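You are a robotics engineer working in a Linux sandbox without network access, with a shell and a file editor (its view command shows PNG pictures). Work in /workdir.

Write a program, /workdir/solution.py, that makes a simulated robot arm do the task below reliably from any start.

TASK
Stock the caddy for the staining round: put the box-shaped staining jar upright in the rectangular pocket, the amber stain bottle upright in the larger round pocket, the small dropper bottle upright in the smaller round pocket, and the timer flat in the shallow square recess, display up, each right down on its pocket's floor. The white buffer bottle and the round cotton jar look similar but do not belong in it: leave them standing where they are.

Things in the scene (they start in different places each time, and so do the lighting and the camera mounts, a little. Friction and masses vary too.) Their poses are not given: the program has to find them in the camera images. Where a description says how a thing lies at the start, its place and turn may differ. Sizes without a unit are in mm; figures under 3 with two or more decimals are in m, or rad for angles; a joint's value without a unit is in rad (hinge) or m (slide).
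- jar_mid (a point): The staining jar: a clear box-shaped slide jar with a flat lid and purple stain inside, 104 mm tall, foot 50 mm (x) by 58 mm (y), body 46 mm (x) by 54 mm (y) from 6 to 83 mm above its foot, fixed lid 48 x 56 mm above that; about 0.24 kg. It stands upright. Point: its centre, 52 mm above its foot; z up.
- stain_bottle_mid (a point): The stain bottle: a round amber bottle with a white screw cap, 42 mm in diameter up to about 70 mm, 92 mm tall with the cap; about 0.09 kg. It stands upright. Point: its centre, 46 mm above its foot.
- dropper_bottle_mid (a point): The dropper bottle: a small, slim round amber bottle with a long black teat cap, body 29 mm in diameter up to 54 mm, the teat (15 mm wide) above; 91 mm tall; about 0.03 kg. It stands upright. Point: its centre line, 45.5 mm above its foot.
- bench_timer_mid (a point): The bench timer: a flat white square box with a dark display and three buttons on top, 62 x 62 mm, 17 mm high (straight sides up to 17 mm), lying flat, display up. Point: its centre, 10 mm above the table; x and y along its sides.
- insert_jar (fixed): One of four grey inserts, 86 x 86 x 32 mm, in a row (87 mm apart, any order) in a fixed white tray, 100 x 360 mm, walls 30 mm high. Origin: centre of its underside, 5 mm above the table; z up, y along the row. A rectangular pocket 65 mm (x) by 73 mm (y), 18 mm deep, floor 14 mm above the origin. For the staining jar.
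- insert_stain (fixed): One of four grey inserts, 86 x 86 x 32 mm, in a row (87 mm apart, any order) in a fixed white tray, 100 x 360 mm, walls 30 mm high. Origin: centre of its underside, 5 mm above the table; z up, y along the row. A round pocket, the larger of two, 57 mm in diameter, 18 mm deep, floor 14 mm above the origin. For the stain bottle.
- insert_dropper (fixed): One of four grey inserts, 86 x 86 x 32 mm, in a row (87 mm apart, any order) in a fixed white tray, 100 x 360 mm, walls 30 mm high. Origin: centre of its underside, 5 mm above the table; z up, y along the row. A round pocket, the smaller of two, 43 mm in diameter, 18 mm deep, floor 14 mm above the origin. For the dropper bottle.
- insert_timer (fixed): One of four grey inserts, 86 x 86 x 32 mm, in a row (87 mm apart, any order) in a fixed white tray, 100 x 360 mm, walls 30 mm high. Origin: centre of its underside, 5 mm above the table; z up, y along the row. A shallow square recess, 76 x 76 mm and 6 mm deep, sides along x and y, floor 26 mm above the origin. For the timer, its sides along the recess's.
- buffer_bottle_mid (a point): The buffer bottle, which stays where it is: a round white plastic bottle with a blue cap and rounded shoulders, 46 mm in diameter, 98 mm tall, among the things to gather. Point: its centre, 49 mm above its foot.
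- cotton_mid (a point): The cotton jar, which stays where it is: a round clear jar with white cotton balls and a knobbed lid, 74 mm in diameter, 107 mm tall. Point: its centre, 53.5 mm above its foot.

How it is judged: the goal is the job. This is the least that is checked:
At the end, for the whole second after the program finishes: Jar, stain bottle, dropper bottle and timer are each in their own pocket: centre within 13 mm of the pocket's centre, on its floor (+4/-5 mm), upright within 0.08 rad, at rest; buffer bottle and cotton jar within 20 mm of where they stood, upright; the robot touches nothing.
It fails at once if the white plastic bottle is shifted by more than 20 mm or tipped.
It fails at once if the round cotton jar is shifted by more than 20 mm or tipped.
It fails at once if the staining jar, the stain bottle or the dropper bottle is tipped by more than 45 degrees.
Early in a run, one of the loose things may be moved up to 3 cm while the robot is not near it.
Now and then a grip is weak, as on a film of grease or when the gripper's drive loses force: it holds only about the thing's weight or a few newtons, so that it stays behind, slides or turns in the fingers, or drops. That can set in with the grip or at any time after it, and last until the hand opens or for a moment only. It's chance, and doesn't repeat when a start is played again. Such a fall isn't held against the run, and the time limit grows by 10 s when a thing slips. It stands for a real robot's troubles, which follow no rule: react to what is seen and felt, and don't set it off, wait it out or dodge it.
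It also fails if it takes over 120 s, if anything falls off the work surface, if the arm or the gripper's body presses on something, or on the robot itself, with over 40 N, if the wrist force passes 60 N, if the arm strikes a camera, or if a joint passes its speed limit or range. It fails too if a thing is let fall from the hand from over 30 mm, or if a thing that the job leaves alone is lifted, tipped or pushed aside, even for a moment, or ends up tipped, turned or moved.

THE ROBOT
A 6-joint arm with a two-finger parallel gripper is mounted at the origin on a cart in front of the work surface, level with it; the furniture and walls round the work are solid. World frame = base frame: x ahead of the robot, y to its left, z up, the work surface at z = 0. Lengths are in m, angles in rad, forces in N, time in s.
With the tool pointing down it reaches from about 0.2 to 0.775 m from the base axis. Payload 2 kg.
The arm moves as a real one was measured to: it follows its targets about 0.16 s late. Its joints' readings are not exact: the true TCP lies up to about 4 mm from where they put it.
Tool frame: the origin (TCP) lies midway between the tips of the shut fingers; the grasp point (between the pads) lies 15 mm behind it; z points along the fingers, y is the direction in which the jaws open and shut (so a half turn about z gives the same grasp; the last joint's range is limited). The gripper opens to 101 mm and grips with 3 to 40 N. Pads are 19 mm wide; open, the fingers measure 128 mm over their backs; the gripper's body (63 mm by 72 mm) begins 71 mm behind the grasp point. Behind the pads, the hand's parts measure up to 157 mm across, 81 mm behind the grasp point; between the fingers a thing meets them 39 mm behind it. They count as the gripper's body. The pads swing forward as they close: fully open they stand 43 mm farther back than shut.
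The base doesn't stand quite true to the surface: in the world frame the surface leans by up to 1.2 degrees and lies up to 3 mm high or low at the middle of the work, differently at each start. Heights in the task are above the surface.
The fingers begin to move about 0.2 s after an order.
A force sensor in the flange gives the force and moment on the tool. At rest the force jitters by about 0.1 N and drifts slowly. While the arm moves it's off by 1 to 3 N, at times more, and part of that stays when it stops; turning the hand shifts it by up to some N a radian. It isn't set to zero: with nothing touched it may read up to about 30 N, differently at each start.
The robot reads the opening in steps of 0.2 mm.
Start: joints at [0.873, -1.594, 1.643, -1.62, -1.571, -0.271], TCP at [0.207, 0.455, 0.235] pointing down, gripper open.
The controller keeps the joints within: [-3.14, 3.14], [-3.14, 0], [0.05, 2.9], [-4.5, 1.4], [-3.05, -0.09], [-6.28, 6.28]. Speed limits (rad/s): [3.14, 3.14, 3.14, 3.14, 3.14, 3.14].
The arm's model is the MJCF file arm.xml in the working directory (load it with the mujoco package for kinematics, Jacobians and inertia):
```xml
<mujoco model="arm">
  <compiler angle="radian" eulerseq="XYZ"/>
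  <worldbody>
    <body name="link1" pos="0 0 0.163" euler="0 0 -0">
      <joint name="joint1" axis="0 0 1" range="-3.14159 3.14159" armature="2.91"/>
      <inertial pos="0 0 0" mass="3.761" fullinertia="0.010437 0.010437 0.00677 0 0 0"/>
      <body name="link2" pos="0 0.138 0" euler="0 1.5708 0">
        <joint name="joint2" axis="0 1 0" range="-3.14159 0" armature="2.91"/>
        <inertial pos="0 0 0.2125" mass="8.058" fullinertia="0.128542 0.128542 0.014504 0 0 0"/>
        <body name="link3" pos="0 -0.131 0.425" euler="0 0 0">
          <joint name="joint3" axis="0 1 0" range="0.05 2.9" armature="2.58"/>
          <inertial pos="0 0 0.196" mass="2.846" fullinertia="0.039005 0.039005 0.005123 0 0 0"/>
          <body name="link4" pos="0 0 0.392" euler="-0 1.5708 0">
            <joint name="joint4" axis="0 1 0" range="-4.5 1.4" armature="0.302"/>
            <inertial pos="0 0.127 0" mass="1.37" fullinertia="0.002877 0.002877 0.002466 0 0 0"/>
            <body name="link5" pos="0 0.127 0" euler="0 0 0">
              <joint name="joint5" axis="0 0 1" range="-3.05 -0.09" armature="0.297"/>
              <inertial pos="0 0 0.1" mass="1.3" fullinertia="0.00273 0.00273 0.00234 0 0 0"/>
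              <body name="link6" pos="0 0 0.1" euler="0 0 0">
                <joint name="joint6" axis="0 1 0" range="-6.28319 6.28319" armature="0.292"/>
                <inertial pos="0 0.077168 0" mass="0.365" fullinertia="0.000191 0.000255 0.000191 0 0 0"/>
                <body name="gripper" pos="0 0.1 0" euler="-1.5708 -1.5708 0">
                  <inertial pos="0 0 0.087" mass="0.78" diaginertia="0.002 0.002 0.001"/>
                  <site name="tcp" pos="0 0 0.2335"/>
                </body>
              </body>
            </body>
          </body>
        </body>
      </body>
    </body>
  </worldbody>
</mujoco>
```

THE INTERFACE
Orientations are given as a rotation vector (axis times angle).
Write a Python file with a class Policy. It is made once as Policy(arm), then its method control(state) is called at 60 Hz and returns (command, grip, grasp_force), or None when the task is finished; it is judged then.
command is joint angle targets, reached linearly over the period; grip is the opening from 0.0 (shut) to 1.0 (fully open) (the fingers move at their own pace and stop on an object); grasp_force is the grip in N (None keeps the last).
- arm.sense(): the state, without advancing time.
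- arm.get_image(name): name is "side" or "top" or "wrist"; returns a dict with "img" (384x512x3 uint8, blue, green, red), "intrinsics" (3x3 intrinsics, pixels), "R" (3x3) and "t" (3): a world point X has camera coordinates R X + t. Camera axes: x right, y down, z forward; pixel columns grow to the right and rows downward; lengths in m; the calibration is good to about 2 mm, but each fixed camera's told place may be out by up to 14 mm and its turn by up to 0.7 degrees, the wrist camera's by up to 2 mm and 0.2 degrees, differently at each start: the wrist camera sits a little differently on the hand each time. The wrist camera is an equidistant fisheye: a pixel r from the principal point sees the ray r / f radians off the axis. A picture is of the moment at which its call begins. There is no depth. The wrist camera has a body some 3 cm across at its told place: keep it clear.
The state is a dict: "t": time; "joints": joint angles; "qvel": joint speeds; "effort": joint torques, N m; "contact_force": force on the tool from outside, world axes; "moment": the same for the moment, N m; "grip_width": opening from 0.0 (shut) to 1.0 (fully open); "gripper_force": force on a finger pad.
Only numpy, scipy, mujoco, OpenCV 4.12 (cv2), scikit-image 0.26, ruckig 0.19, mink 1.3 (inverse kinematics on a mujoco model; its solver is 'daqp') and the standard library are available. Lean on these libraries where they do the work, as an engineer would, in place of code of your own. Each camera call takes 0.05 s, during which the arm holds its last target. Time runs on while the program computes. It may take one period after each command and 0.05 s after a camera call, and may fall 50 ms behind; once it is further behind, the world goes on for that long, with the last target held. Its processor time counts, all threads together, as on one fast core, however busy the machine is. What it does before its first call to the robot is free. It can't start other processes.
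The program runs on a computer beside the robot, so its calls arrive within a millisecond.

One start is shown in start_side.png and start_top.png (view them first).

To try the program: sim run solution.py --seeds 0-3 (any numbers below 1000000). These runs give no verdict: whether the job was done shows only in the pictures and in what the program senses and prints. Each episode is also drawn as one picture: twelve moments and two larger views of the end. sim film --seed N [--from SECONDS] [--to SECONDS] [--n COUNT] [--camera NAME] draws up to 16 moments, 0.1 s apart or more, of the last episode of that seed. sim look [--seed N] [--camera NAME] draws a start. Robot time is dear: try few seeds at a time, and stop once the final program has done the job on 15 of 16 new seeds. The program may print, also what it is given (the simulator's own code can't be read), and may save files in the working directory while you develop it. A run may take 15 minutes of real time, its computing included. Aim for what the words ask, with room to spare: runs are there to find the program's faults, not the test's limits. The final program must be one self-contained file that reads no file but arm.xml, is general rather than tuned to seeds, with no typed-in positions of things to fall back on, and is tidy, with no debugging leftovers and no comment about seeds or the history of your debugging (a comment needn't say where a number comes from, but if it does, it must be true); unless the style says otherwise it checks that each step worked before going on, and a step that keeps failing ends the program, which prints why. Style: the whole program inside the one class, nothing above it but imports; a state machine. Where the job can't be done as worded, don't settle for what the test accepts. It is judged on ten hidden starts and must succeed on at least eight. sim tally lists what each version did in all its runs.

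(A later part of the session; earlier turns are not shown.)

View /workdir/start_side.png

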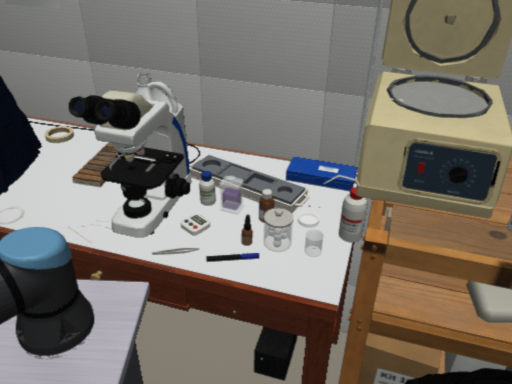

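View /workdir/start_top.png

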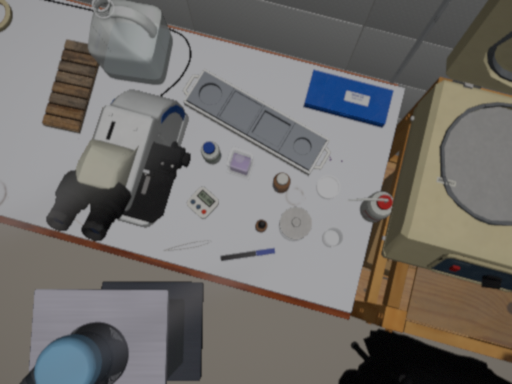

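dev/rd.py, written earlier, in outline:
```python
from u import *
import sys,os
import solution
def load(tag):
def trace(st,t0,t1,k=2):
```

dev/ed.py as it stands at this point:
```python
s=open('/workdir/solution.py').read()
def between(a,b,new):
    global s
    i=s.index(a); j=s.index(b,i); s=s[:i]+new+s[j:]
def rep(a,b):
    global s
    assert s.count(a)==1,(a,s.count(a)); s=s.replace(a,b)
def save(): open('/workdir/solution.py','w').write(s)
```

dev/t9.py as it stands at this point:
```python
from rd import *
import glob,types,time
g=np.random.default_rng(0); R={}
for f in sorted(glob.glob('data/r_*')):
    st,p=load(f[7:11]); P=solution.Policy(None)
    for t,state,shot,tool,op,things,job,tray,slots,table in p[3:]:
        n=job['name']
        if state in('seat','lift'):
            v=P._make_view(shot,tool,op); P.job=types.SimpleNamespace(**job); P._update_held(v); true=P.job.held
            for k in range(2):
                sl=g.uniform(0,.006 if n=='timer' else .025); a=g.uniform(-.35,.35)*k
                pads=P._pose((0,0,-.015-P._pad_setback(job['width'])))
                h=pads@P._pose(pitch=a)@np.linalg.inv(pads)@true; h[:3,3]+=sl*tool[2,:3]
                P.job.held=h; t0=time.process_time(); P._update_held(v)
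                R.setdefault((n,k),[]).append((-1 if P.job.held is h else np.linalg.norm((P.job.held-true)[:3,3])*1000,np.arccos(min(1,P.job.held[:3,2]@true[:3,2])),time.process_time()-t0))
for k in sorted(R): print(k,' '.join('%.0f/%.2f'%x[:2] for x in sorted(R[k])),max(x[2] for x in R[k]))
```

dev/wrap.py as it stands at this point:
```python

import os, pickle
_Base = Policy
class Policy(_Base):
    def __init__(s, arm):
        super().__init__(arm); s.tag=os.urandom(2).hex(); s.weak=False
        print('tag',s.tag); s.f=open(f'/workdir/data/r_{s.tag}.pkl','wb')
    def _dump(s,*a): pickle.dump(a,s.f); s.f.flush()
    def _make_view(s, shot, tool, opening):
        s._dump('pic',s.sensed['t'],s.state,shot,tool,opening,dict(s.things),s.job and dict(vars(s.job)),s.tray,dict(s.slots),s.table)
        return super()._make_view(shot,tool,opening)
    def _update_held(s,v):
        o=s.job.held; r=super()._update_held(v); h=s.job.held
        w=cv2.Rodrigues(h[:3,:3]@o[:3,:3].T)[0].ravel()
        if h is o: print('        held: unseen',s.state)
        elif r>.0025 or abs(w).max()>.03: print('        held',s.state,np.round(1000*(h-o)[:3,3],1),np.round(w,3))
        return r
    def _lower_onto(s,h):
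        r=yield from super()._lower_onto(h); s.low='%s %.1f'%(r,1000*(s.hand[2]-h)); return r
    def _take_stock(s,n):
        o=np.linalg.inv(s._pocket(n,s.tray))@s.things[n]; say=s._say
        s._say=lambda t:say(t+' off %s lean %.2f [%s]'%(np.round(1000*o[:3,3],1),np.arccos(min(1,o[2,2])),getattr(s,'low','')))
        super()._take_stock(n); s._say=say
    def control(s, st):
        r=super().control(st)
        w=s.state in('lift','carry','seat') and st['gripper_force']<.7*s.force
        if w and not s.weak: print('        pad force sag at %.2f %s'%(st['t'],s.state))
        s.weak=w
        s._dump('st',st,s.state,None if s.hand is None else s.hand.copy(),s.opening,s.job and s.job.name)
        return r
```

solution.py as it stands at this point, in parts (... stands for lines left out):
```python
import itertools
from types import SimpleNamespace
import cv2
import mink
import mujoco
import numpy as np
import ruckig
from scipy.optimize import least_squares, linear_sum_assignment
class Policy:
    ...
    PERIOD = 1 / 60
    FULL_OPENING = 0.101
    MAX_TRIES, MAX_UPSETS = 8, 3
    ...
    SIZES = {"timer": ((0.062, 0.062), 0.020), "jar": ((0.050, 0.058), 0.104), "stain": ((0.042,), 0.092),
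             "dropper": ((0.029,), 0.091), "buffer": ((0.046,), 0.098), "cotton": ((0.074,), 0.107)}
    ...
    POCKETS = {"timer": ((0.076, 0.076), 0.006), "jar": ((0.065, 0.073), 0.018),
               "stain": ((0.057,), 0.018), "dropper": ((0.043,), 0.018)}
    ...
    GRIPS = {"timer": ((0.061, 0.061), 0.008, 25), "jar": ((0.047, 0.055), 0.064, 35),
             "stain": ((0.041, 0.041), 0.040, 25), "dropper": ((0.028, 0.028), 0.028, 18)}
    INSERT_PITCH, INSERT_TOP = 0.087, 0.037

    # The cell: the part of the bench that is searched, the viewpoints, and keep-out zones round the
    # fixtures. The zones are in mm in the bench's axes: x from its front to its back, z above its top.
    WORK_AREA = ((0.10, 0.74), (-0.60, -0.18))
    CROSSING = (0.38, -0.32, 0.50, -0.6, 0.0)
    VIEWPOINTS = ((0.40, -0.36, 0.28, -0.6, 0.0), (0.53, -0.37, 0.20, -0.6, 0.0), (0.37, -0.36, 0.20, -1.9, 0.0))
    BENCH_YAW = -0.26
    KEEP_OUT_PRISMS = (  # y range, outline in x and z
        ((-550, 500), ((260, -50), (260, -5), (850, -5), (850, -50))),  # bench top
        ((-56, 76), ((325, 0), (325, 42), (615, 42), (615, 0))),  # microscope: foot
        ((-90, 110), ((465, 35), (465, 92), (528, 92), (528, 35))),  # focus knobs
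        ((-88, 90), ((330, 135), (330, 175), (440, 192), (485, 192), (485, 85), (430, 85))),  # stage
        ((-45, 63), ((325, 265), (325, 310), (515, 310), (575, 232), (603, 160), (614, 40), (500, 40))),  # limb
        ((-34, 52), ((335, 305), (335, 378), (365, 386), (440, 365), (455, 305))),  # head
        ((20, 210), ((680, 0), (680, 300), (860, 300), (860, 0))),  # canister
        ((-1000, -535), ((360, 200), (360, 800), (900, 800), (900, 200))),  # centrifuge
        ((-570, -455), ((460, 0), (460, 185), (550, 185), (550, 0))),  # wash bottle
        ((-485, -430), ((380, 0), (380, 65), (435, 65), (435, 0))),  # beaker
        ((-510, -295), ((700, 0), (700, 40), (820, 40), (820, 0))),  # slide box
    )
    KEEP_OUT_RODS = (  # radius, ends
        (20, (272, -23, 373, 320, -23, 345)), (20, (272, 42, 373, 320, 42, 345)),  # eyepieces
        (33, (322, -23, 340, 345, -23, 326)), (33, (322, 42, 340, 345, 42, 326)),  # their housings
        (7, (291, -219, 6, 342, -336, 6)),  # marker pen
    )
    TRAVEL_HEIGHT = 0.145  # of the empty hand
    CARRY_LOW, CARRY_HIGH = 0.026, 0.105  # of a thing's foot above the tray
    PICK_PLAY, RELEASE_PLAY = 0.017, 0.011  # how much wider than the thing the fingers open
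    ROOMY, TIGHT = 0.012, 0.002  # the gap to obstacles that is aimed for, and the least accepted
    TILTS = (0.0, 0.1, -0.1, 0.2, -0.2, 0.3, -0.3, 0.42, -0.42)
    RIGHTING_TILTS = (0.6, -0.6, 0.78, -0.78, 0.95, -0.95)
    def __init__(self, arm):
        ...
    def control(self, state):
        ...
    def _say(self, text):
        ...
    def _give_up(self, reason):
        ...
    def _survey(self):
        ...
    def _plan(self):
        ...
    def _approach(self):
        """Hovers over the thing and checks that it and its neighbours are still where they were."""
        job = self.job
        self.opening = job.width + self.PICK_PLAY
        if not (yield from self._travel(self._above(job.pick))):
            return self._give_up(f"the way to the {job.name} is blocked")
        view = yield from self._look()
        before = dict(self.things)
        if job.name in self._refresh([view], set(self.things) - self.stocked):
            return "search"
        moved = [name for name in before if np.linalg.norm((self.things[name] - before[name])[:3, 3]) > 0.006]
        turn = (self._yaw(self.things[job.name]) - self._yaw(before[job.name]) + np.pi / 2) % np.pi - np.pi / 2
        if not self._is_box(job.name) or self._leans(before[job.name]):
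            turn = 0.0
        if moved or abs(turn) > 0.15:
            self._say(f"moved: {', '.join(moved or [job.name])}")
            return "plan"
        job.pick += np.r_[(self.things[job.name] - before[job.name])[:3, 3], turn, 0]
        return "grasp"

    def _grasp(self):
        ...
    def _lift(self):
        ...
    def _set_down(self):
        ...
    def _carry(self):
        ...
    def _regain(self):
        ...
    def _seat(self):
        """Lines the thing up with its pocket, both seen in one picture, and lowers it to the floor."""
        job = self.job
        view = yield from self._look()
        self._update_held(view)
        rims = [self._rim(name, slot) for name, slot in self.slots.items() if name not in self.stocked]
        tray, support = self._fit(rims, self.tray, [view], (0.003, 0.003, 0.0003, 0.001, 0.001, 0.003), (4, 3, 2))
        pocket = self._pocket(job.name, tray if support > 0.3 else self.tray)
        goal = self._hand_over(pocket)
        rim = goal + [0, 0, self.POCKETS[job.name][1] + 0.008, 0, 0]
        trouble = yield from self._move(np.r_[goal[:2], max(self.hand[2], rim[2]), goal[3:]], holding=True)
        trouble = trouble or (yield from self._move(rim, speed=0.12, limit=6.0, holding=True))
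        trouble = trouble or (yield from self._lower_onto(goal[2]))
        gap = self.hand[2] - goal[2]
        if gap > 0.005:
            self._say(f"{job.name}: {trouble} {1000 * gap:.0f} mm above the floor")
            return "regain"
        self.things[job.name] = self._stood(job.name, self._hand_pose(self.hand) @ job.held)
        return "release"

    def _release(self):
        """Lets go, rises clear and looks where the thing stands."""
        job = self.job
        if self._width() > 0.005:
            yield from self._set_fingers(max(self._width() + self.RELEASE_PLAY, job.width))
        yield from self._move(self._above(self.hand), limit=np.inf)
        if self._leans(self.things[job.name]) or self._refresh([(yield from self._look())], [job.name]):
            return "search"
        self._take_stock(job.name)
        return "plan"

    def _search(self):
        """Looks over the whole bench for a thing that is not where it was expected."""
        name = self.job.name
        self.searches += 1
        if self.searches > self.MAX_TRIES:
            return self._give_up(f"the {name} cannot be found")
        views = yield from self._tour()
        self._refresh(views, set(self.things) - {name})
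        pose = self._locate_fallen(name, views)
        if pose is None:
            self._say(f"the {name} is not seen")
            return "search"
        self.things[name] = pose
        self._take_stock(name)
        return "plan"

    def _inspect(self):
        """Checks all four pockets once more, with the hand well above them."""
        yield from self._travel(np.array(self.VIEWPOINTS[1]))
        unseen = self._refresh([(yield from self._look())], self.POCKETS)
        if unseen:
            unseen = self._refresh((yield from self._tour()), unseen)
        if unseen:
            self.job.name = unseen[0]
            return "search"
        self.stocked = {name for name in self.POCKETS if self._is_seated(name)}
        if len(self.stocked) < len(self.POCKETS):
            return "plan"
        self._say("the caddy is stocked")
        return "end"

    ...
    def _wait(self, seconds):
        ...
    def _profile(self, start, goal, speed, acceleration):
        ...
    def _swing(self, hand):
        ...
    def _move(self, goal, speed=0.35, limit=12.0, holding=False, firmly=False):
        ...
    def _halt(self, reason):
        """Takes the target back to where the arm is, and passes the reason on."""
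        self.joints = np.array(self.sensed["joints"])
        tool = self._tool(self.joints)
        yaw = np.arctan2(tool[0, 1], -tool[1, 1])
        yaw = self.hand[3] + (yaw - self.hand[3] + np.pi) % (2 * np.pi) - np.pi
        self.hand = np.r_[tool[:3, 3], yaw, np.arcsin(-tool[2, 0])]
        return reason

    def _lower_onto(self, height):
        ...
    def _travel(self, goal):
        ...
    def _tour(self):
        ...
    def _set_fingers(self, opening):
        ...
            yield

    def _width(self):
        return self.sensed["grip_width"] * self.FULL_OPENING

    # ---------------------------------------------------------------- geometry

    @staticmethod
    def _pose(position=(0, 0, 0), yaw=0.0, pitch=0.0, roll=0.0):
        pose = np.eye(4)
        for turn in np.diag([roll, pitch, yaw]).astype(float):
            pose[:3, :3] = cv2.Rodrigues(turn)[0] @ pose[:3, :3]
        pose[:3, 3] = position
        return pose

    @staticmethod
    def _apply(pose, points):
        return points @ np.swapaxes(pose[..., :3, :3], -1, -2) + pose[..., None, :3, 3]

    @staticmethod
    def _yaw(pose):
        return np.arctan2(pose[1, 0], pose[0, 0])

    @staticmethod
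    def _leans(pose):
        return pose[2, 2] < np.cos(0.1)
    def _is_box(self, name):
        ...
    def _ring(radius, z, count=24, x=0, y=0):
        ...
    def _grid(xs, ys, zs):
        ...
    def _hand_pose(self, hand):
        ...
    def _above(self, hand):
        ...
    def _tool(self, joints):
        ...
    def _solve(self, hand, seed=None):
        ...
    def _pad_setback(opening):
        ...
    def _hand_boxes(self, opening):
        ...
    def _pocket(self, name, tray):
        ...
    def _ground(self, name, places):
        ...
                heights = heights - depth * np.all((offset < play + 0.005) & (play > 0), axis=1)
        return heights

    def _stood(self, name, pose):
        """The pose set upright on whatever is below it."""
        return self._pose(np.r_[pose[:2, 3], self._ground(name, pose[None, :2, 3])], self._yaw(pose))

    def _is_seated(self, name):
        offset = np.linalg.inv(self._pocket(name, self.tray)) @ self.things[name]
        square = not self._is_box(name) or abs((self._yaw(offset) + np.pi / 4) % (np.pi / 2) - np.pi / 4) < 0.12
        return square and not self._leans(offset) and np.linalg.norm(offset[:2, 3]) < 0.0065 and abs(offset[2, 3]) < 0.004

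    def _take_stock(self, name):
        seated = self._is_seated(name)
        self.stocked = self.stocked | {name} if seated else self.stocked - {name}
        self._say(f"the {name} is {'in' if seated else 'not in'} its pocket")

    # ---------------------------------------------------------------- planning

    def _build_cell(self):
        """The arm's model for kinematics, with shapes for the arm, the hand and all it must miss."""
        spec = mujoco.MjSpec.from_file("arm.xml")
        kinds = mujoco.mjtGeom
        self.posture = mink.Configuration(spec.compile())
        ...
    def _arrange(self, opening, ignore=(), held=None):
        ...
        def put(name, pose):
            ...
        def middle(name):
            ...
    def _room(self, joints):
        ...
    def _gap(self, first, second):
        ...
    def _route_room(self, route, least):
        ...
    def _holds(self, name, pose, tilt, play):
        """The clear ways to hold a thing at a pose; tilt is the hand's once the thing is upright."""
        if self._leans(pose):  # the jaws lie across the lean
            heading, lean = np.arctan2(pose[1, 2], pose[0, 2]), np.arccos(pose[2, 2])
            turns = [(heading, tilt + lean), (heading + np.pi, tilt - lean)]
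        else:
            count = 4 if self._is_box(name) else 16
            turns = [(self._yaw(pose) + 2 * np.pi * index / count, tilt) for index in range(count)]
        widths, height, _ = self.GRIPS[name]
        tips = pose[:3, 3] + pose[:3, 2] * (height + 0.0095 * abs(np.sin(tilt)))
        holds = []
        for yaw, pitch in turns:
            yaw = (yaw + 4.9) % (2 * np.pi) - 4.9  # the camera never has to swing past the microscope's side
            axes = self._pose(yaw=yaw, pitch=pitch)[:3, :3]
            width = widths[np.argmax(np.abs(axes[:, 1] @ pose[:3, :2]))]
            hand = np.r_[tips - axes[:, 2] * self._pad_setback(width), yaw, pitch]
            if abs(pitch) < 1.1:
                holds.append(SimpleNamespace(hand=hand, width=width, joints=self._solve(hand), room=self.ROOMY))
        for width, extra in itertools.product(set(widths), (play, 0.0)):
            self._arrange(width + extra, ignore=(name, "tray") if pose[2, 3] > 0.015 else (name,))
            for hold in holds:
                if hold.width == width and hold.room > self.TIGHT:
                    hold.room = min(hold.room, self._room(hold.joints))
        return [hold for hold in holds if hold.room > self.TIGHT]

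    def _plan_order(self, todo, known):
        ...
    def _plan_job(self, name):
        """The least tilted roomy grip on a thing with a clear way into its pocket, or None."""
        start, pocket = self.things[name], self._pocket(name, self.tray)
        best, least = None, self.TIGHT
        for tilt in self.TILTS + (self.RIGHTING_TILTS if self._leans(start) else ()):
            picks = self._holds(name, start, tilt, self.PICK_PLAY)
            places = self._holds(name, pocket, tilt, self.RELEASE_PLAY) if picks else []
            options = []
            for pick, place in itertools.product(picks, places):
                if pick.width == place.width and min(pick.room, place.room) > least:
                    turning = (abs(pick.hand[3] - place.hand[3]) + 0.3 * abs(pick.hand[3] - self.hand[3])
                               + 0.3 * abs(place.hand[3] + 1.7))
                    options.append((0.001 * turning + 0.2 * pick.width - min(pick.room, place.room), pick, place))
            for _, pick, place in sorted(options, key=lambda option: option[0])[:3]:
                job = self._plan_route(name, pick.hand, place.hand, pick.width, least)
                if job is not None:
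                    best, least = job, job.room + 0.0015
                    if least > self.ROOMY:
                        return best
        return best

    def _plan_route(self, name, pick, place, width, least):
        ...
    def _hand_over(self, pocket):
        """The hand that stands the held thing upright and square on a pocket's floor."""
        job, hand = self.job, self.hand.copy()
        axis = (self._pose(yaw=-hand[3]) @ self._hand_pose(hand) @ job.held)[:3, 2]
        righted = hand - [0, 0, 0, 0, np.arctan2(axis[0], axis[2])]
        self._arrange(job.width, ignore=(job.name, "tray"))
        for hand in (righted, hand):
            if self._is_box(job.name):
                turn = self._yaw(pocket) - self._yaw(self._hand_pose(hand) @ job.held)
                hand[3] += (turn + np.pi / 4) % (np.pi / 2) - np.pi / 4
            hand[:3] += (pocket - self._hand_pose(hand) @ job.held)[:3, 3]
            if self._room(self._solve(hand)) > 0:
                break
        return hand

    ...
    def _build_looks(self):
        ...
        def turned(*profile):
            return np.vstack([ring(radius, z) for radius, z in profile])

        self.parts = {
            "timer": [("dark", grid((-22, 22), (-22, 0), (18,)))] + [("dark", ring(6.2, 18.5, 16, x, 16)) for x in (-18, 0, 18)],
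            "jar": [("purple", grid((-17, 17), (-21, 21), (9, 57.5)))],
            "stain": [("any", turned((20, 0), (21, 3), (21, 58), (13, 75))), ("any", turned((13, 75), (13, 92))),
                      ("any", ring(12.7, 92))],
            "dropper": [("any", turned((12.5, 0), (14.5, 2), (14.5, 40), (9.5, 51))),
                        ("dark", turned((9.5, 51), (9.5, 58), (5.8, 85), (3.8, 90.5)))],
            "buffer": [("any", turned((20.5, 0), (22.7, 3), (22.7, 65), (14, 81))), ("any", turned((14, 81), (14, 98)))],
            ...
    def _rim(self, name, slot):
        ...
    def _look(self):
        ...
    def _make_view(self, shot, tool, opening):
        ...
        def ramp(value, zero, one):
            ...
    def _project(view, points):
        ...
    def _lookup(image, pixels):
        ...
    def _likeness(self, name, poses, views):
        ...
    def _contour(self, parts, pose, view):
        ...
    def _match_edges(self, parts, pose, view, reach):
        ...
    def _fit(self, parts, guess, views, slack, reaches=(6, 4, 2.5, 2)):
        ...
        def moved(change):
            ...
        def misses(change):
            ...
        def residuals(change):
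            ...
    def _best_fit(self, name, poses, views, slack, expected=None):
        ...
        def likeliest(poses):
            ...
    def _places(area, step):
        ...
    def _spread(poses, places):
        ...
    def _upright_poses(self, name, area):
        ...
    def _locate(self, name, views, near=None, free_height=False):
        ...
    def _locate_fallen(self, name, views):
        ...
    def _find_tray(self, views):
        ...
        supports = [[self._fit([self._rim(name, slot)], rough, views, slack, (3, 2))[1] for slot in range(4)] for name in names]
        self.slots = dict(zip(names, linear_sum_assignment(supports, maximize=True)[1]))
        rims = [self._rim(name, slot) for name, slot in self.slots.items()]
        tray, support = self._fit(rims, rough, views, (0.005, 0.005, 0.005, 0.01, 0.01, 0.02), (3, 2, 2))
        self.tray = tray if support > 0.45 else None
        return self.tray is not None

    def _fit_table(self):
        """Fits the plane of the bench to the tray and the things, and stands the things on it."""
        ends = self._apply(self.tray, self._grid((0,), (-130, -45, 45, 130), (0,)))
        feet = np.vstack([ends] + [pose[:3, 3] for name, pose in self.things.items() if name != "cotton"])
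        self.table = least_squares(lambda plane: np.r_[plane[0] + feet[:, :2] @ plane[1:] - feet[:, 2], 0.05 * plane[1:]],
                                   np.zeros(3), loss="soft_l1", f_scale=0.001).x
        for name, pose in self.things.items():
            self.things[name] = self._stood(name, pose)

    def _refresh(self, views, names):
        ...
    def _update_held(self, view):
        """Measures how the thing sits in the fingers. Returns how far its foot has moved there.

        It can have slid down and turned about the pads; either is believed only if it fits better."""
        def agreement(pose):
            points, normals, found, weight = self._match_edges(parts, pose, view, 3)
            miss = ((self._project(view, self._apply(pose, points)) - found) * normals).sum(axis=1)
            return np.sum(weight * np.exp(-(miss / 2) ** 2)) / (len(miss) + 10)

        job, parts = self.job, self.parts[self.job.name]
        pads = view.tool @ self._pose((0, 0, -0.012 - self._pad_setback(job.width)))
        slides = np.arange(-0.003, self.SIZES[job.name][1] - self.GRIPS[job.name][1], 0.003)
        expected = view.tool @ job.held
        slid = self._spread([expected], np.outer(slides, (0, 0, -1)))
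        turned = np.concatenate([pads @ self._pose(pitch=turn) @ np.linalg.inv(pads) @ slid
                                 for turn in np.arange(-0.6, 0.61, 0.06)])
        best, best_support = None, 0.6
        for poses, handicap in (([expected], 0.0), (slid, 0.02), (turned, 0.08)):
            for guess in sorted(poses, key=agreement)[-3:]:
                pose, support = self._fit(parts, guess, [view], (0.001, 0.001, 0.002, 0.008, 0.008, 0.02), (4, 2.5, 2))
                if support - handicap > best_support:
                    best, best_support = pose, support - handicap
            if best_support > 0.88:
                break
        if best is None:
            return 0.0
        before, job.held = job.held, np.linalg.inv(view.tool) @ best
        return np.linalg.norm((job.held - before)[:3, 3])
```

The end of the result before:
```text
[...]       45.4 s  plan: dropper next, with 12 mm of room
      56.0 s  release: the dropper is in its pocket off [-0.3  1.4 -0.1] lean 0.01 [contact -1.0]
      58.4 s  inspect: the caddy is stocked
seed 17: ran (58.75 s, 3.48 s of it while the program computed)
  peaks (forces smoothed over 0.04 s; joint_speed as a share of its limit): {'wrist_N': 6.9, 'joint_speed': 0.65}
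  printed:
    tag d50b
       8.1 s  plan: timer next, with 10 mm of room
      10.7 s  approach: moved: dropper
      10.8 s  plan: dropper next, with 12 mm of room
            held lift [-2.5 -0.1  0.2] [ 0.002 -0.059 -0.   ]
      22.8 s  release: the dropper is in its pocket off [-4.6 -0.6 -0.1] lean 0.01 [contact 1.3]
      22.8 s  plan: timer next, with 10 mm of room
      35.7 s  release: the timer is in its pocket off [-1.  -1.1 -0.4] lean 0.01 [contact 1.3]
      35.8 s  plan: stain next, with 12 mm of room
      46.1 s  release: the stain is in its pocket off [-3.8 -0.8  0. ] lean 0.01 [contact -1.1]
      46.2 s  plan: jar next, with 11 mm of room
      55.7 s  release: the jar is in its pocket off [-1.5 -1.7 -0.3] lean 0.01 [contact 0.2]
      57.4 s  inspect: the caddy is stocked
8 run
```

```bash
cd /workdir/dev; cat > t10.py <<'E'
from rd import *
import glob,types
P=solution.Policy(None); S={'stain':[],'dropper':[]}
for f in sorted(glob.glob('data/r_*')):
    st,p=load(f[7:11])
    for t,state,shot,tool,op,things,job,tray,slots,table in p[3:]:
        if job and job['name'] in S:
            n=job['name']
            if state=='lift': S[n].append((P._make_view(shot,tool,op),tool@job['held'],shot['img'],1))
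            if state=='approach' and n+f not in S:
                v=P._make_view(shot,tool,op); P.things,P.tray,P.slots,P.table=dict(things),tray,slots,table; P._refresh([v],[n]); S[n].append((v,P.things[n],shot['img'],0))
ring=P._ring
def turned(*pr): return np.vstack([ring(r,z) for r,z in pr])
def cost(n,parts):
    c=[];d=[]
    for v,T0,_,h in S[n]:
        T,s=P._fit(parts,T0,[v],(.001,.001,.002,.008,.008,.02) if h else (.01,.01,.0003,.004,.004,.3),(4,2.5,2))
        pts,nr,fd,w=P._match_edges(parts,T,v,3)
        m=((P._project(v,P._apply(T,pts))-fd)*nr).sum(1); c.append(np.minimum(np.abs(m),2)[w>.3]**2)
        if h: d.append(np.r_[v.tool[:3,:3].T@(T-T0)[:3,3]*1000,s])
    return np.concatenate(c).mean(),np.mean(d,0),np.std(d,0),np.min(d,0)[3]
F={'stain':(lambda a:[("any",turned((a[0],0),(21,a[5]),(21,a[1]),(a[2],a[3]))),("any",turned((a[2],a[3]),(a[2],90.5))),("any",ring(a[4],a[6]))],[20,58,13,75.,12.7,3,92]),
'dropper':(lambda a:[("any",turned((a[0],0),(a[1],2),(a[1],a[2]),(a[3],a[4]))),("dark",turned((a[3],a[4]),(a[3],a[5]),(a[6],a[7]),(a[8],a[9])))],[12.5,14.5,40,9.5,51,58,5.8,85,3.8,90.5])}
n=sys.argv[1]; f,a=F[n]; a=np.array(a,float); b=cost(n,f(a)); print(n,b)
for stp in (1,.5):
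    for i in range(len(a)):
        for sg in (1,-1):
            while True:
                a2=a.copy(); a2[i]+=sg*stp; c=cost(n,f(a2))
                if c[0]<b[0]-3e-3: a,b=a2,c
                else: break
print(n,a,b); ims=[]
for v,T0,img,h in [x for x in S[n] if x[3]][:21]:
    T,s=P._fit(f(a),T0,[v],(.001,.001,.002,.008,.008,.02),(4,2.5,2)); k=3;im=cv2.resize(img,None,fx=k,fy=k,interpolation=cv2.INTER_CUBIC); im=np.uint8(255*(im/255)**.7)
    pts,nr,fd,w=P._match_edges(f(a),T,v,2); at=P._project(v,P._apply(T,pts))
    for x,y,ww in zip(at,fd,w): cv2.circle(im,np.int32((x+.5)*k),2,(0,255,0) if ww>.1 and np.linalg.norm(x-y)<1.5 else (0,0,255),-1)
    im=im[440:960,600:880].copy(); cv2.putText(im,'%.2f '%s,(2,15),0,.5,(255,0,0),2); ims.append(im)
while len(ims)<21: ims.append(ims[0]*0)
cv2.imwrite(f'pics/{n}.png',np.vstack([np.hstack(ims[i:i+7]) for i in (0,7,14)]))
E
export OMP_NUM_THREADS=1; python t10.py stain & python t10.py dropper; wait
```

View /workdir/pics/dropper.png

```text
stain (np.float64(0.5006435555608731), array([-0.0895, -0.0277, -0.0712,  0.9137]), array([0.1739, 0.4924, 0.6429, 0.0641]), np.float64(0.75))
stain [19.  60.5 13.  76.  13.2  3.  92. ] (np.float64(0.3502965232079118), array([ 0.0041, -0.0044,  0.1119,  0.9619]), array([0.1612, 0.5166, 0.7234, 0.0359]), np.float64(0.8476190476190476))
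dropper (np.float64(0.8632492495696079), array([0.0032, 0.0348, 0.3127, 0.7571]), array([0.1463, 0.345 , 0.4212, 0.1354]), np.float64(0.41025641025641024))
dropper [12.5 14.  39.5  9.5 51.  56.   4.8 88.   3.8 90.5] (np.float64(0.7346228676226845), array([0.0971, 0.0584, 0.2544, 0.8399]), array([0.1742, 0.4149, 0.4322, 0.1349]), np.float64(0.4230769230769231))
```

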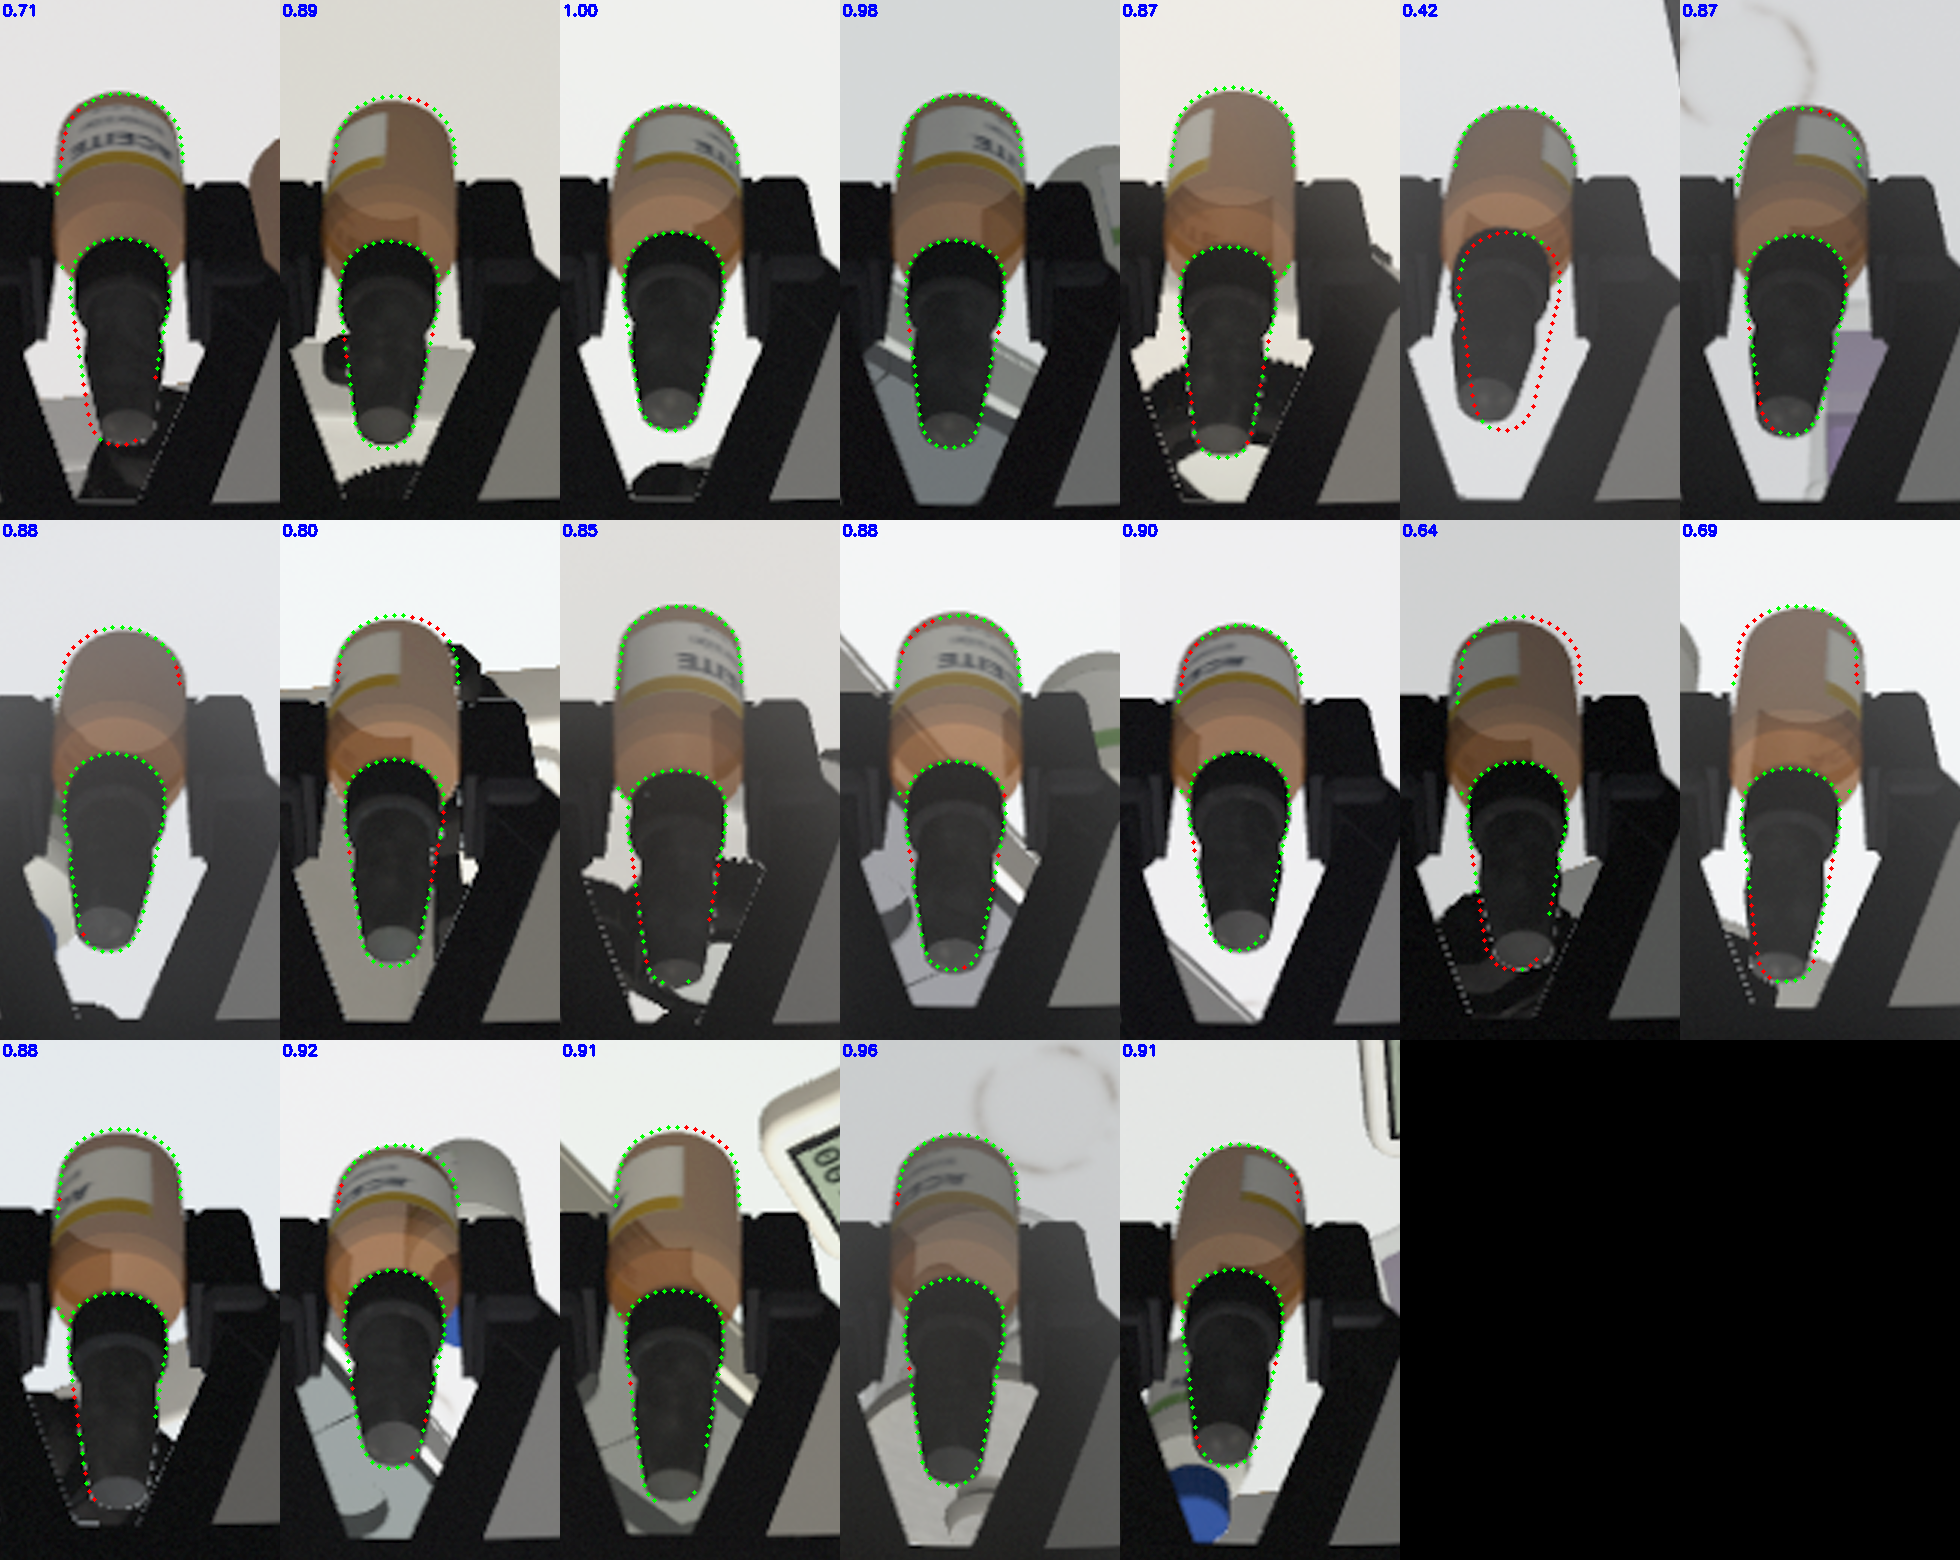

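```bash
cd /workdir/dev; python - <<'E'
from ed import *
between('''            "stain": [("any", turned((20, 0)''','''            "buffer": [("any"''','''            "stain": [("any", turned((19, 0), (21, 3), (21, 60.5), (13, 76))), ("any", turned((13, 76), (13, 90.5))),
                      ("any", ring(13.2, 92))],
            "dropper": [("any", turned((12.5, 0), (14.2, 2), (14.2, 39.5), (9.5, 51))),
                        ("dark", turned((9.5, 51), (9.5, 56), (4.8, 88), (3.8, 90.5)))],
''')
rep("for turn in np.arange(-0.6, 0.61, 0.06)])","for turn in np.outer((-1, 1), np.arange(0.12, 0.61, 0.06)).ravel()])")
rep("(turned, 0.08)","(turned, 0.12)")
rep("(slid, 0.02)","(slid, 0.03)")
rep("(0.001, 0.001, 0.002, 0.008, 0.008, 0.02), (4, 2.5, 2))","(0.001, 0.001, 0.002, 0.01, 0.01, 0.02), (4, 2.5, 2))")
between("        rims = [self._rim(name, slot) for name, slot in self.slots.items() if name not in self.stocked]","        rim = goal +",'''        goal = self._hand_over(self._pocket(job.name, self._see_tray([view])))
''')
rep('''    def _fit_table(self):''','''    def _see_tray(self, views):
        """The tray as these views show it: they share the camera's mounting error with the things in them."""
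        rims = [self._rim(name, slot) for name, slot in self.slots.items()]
        tray, support = self._fit(rims, self.tray, views, (0.003, 0.003, 0.0003, 0.001, 0.001, 0.003), (5, 3, 2))
        return tray if support > 0.25 else self.tray

    def _fit_table(self):''')
between("    def _is_seated","    # ---------------------------------------------------------------- planning","")
rep('''    def _update_held''','''    def _take_stock(self, names, views):
        """Notes which of the things, just seen in the views, stand upright and square in their pockets."""
        tray = self._see_tray(views)
        for name in names:
            offset = np.linalg.inv(self._pocket(name, tray)) @ self.things[name]
            askew = self._is_box(name) and abs(self._wrap(self._yaw(offset), np.pi / 2)) > 0.12
            off_centre, off_floor = np.linalg.norm(offset[:2, 3]), abs(offset[2, 3])
            if askew or self._leans(offset) or off_centre > 0.0065 or off_floor > 0.004:
                self.stocked.discard(name)
                self._say(f"the {name} is not in its pocket")
            else:
                self.stocked.add(name)
                self._say(f"the {name} is in its pocket, {1000 * off_centre:.1f} mm off centre")

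    def _update_held''')
rep('''    @staticmethod
    def _leans(''','''    @staticmethod
    def _wrap(angle, period):
        return (angle + period / 2) % period - period / 2

    @staticmethod
    def _leans(''')
rep("turn = (self._yaw(self.things[job.name]) - self._yaw(before[job.name]) + np.pi / 2) % np.pi - np.pi / 2","turn = self._wrap(self._yaw(self.things[job.name]) - self._yaw(before[job.name]), np.pi)")
rep("yaw = self.hand[3] + (yaw - self.hand[3] + np.pi) % (2 * np.pi) - np.pi","yaw = self.hand[3] + self._wrap(yaw - self.hand[3], 2 * np.pi)")
rep('''                turn = self._yaw(pocket) - self._yaw(self._hand_pose(hand) @ job.held)
                hand[3] += (turn + np.pi / 4) % (np.pi / 2) - np.pi / 4
''','''                hand[3] += self._wrap(self._yaw(pocket) - self._yaw(self._hand_pose(hand) @ job.held), np.pi / 2)
''')
rep("yaw = (yaw + 4.9) % (2 * np.pi) - 4.9  # the camera never has to swing past the microscope's side","yaw = self.CAMERA_SIDE + self._wrap(yaw - self.CAMERA_SIDE, 2 * np.pi)")
rep("abs(place.hand[3] + 1.7)","abs(place.hand[3] - self.CAMERA_SIDE)")
rep("    BENCH_YAW = -0.26\n","    BENCH_YAW = -0.26\n    CAMERA_SIDE = -1.75  # the yaw at which the camera is on the side away from the microscope\n")
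rep('''        if self._leans(self.things[job.name]) or self._refresh([(yield from self._look())], [job.name]):
            return "search"
        self._take_stock(job.name)
''','''        views = [(yield from self._look())]
        if self._leans(self.things[job.name]) or self._refresh(views, [job.name]):
            return "search"
        self._take_stock([job.name], views)
''')
rep("        self._take_stock(name)\n","        self._take_stock([name], views)\n")
between("        unseen = self._refresh([(yield from self._look())], self.POCKETS)","        if len(self.stocked) <",'''        views = [(yield from self._look())]
        if self._refresh(views, self.POCKETS):
            views = yield from self._tour()
            for self.job.name in self._refresh(views, self.POCKETS):
                return "search"
        self._take_stock(self.POCKETS, views)
''')
rep('''            for self.job.name in self._refresh(views, self.POCKETS):
                return "search"
''','''            unseen = self._refresh(views, self.POCKETS)
            if unseen:
                self.job.name = unseen[0]
                return "search"
''')
save()
s=open('/workdir/dev/wrap.py').read()
i=s.index("    def _take_stock"); j=s.index("    def control")
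s=s[:i]+'''    def _take_stock(s,n,v):
        say=s._say
        s._say=lambda t:say(t+' [%s]'%getattr(s,'low',''))
        if s.state=='inspect': s._say=lambda t: 'not' in t and say(t)
        super()._take_stock(n,v); s._say=say
'''+s[j:]
open('/workdir/dev/wrap.py','w').write(s)
E
cat > t11.py <<'E'
from rd import *
import glob,types
R={}
for f in sorted(glob.glob('data/r_*')):
    st,p=load(f[7:11]); P=solution.Policy(None)
    for t,state,shot,tool,op,things,job,tray,slots,table in p[3:]:
        if state not in('release','inspect','seat','lift'): continue
        P.things,P.tray,P.slots,P.table=dict(things),tray,slots,table; v=P._make_view(shot,tool,op); n=job['name']
        if state in('seat','lift'):
            P.job=types.SimpleNamespace(**job); r=P._update_held(v); R.setdefault((state,n),[]).append(r*1000 if r else -1)
        if state=='lift': continue
        T=P._see_tray([v]); R.setdefault(('tray',state),[]).append(-1 if T is tray else np.linalg.norm((T-tray)[:3,3])*1000)
        for m in [n] if state=='release' else P.POCKETS if state=='inspect' else []:
            P._refresh([v],[m]); o=np.linalg.norm((np.linalg.inv(P._pocket(m,T))@P.things[m])[:2,3])*1000
            if o<30: R.setdefault((state,m),[]).append(o)
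for k in sorted(R): print(k,' '.join('%.1f'%x for x in sorted(R[k])[::1+len(R[k])//30]))
E
export OMP_NUM_THREADS=1; python t9.py > t9.out & python t11.py; wait; cut -c1-30,200-400 t9.out
```

```text
('inspect', 'dropper') 0.3 0.4 0.7 0.7 0.8 0.9 1.1 1.2 1.3 1.5 1.5 1.9 2.0 2.1 2.6 3.2 3.3 3.5
('inspect', 'jar') 0.3 0.4 0.5 0.6 0.8 0.8 0.8 0.8 0.9 1.0 1.1 1.1 1.2 1.3 1.8 2.1 3.0 4.6
('inspect', 'stain') 0.1 0.4 0.4 0.8 0.9 0.9 1.0 1.0 1.1 1.2 1.4 1.8 1.9 2.0 2.1 2.2 2.4 2.7
('inspect', 'timer') 0.3 0.3 0.3 0.3 0.4 0.6 0.7 0.7 0.8 0.8 0.9 1.0 1.1 1.1 1.2 1.3 1.6 1.7
('lift', 'dropper') -1.0 0.2 0.2 0.3 0.3 0.4 0.4 0.4 0.5 0.5 0.6 0.8 0.8 0.8 0.8 0.9 1.2 2.3 2.8
('lift', 'jar') 0.1 0.2 0.2 0.3 0.4 0.5 0.5 0.5 0.5 0.6 0.6 0.8 1.0 1.0 1.1 1.1 1.3 1.7 1.8
('lift', 'stain') 0.2 0.2 0.4 0.4 0.4 0.4 0.6 0.7 0.8 0.9 0.9 1.0 1.0 1.0 1.1 1.1 1.2 1.4 1.4
('lift', 'timer') 0.0 0.1 0.5 0.5 0.5 0.6 0.7 1.0 1.0 1.0 1.1 1.2 1.2 1.2 1.3 1.6 1.8 1.8 2.5
('release', 'dropper') 0.2 0.2 0.6 0.8 0.8 0.8 0.8 1.0 1.1 1.2 1.4 1.4 1.6 1.9 2.2 2.3 2.8 2.8 3.3
('release', 'jar') 0.2 0.3 0.4 0.4 0.5 0.6 0.7 0.7 0.7 0.9 0.9 0.9 1.1 1.4 1.5 1.7 1.9 2.5 3.7
('release', 'stain') 0.1 0.1 0.2 0.4 0.5 0.5 0.6 0.6 0.7 0.8 1.1 1.2 1.4 1.6 1.7 2.1 2.1 2.9 3.5
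('release', 'timer') 0.1 0.1 0.1 0.1 0.1 0.2 0.3 0.3 0.4 0.5 0.5 0.5 0.6 0.6 0.9 1.0 1.0 1.1 2.2
('seat', 'dropper') -1.0 0.2 0.2 0.2 0.3 0.3 0.3 0.3 0.3 0.3 0.4 0.4 0.5 0.6 0.6 0.7 0.7 1.9 2.7
('seat', 'jar') 0.1 0.1 0.2 0.2 0.2 0.3 0.3 0.3 0.3 0.3 0.4 0.5 0.5 0.6 0.6 0.6 0.8 1.7 1.8
('seat', 'stain') 0.1 0.1 0.2 0.2 0.3 0.3 0.4 0.4 0.4 0.4 0.5 0.6 0.6 0.6 0.7 0.7 0.8 0.8 1.5
('seat', 'timer') 0.0 0.1 0.1 0.2 0.2 0.2 0.2 0.4 0.4 0.5 0.5 0.5 0.5 0.5 0.6 1.0 1.8 1.8 2.4
('tray', 'inspect') 0.1 0.2 0.2 0.3 0.5 0.6 0.6 0.6 0.6 0.6 0.7 0.8 0.8 0.9 1.0 1.0 1.1 1.3
('tray', 'release') 0.0 0.2 0.3 0.3 0.5 0.6 0.6 0.7 0.8 0.9 1.0 1.0 1.1 1.3 1.3 1.6 1.7 1.9 1.9 2.2 2.3 2.4 2.6 2.7 2.9 3.2 4.2
('tray', 'seat') 0.2 0.4 0.6 0.6 0.7 0.8 0.9 1.1 1.1 1.1 1.2 1.2 1.3 1.4 1.7 1.9 2.1 2.1 2.2 2.3 2.4 2.7 2.8 2.9 3.1 4.1
Traceback (most recent call last):
  File "/workdir/dev/t9.py", line 7, in <module>
    n=job['name']
      ~~~^^^^^^^^
TypeError: 'NoneType' object is not subscriptable
```

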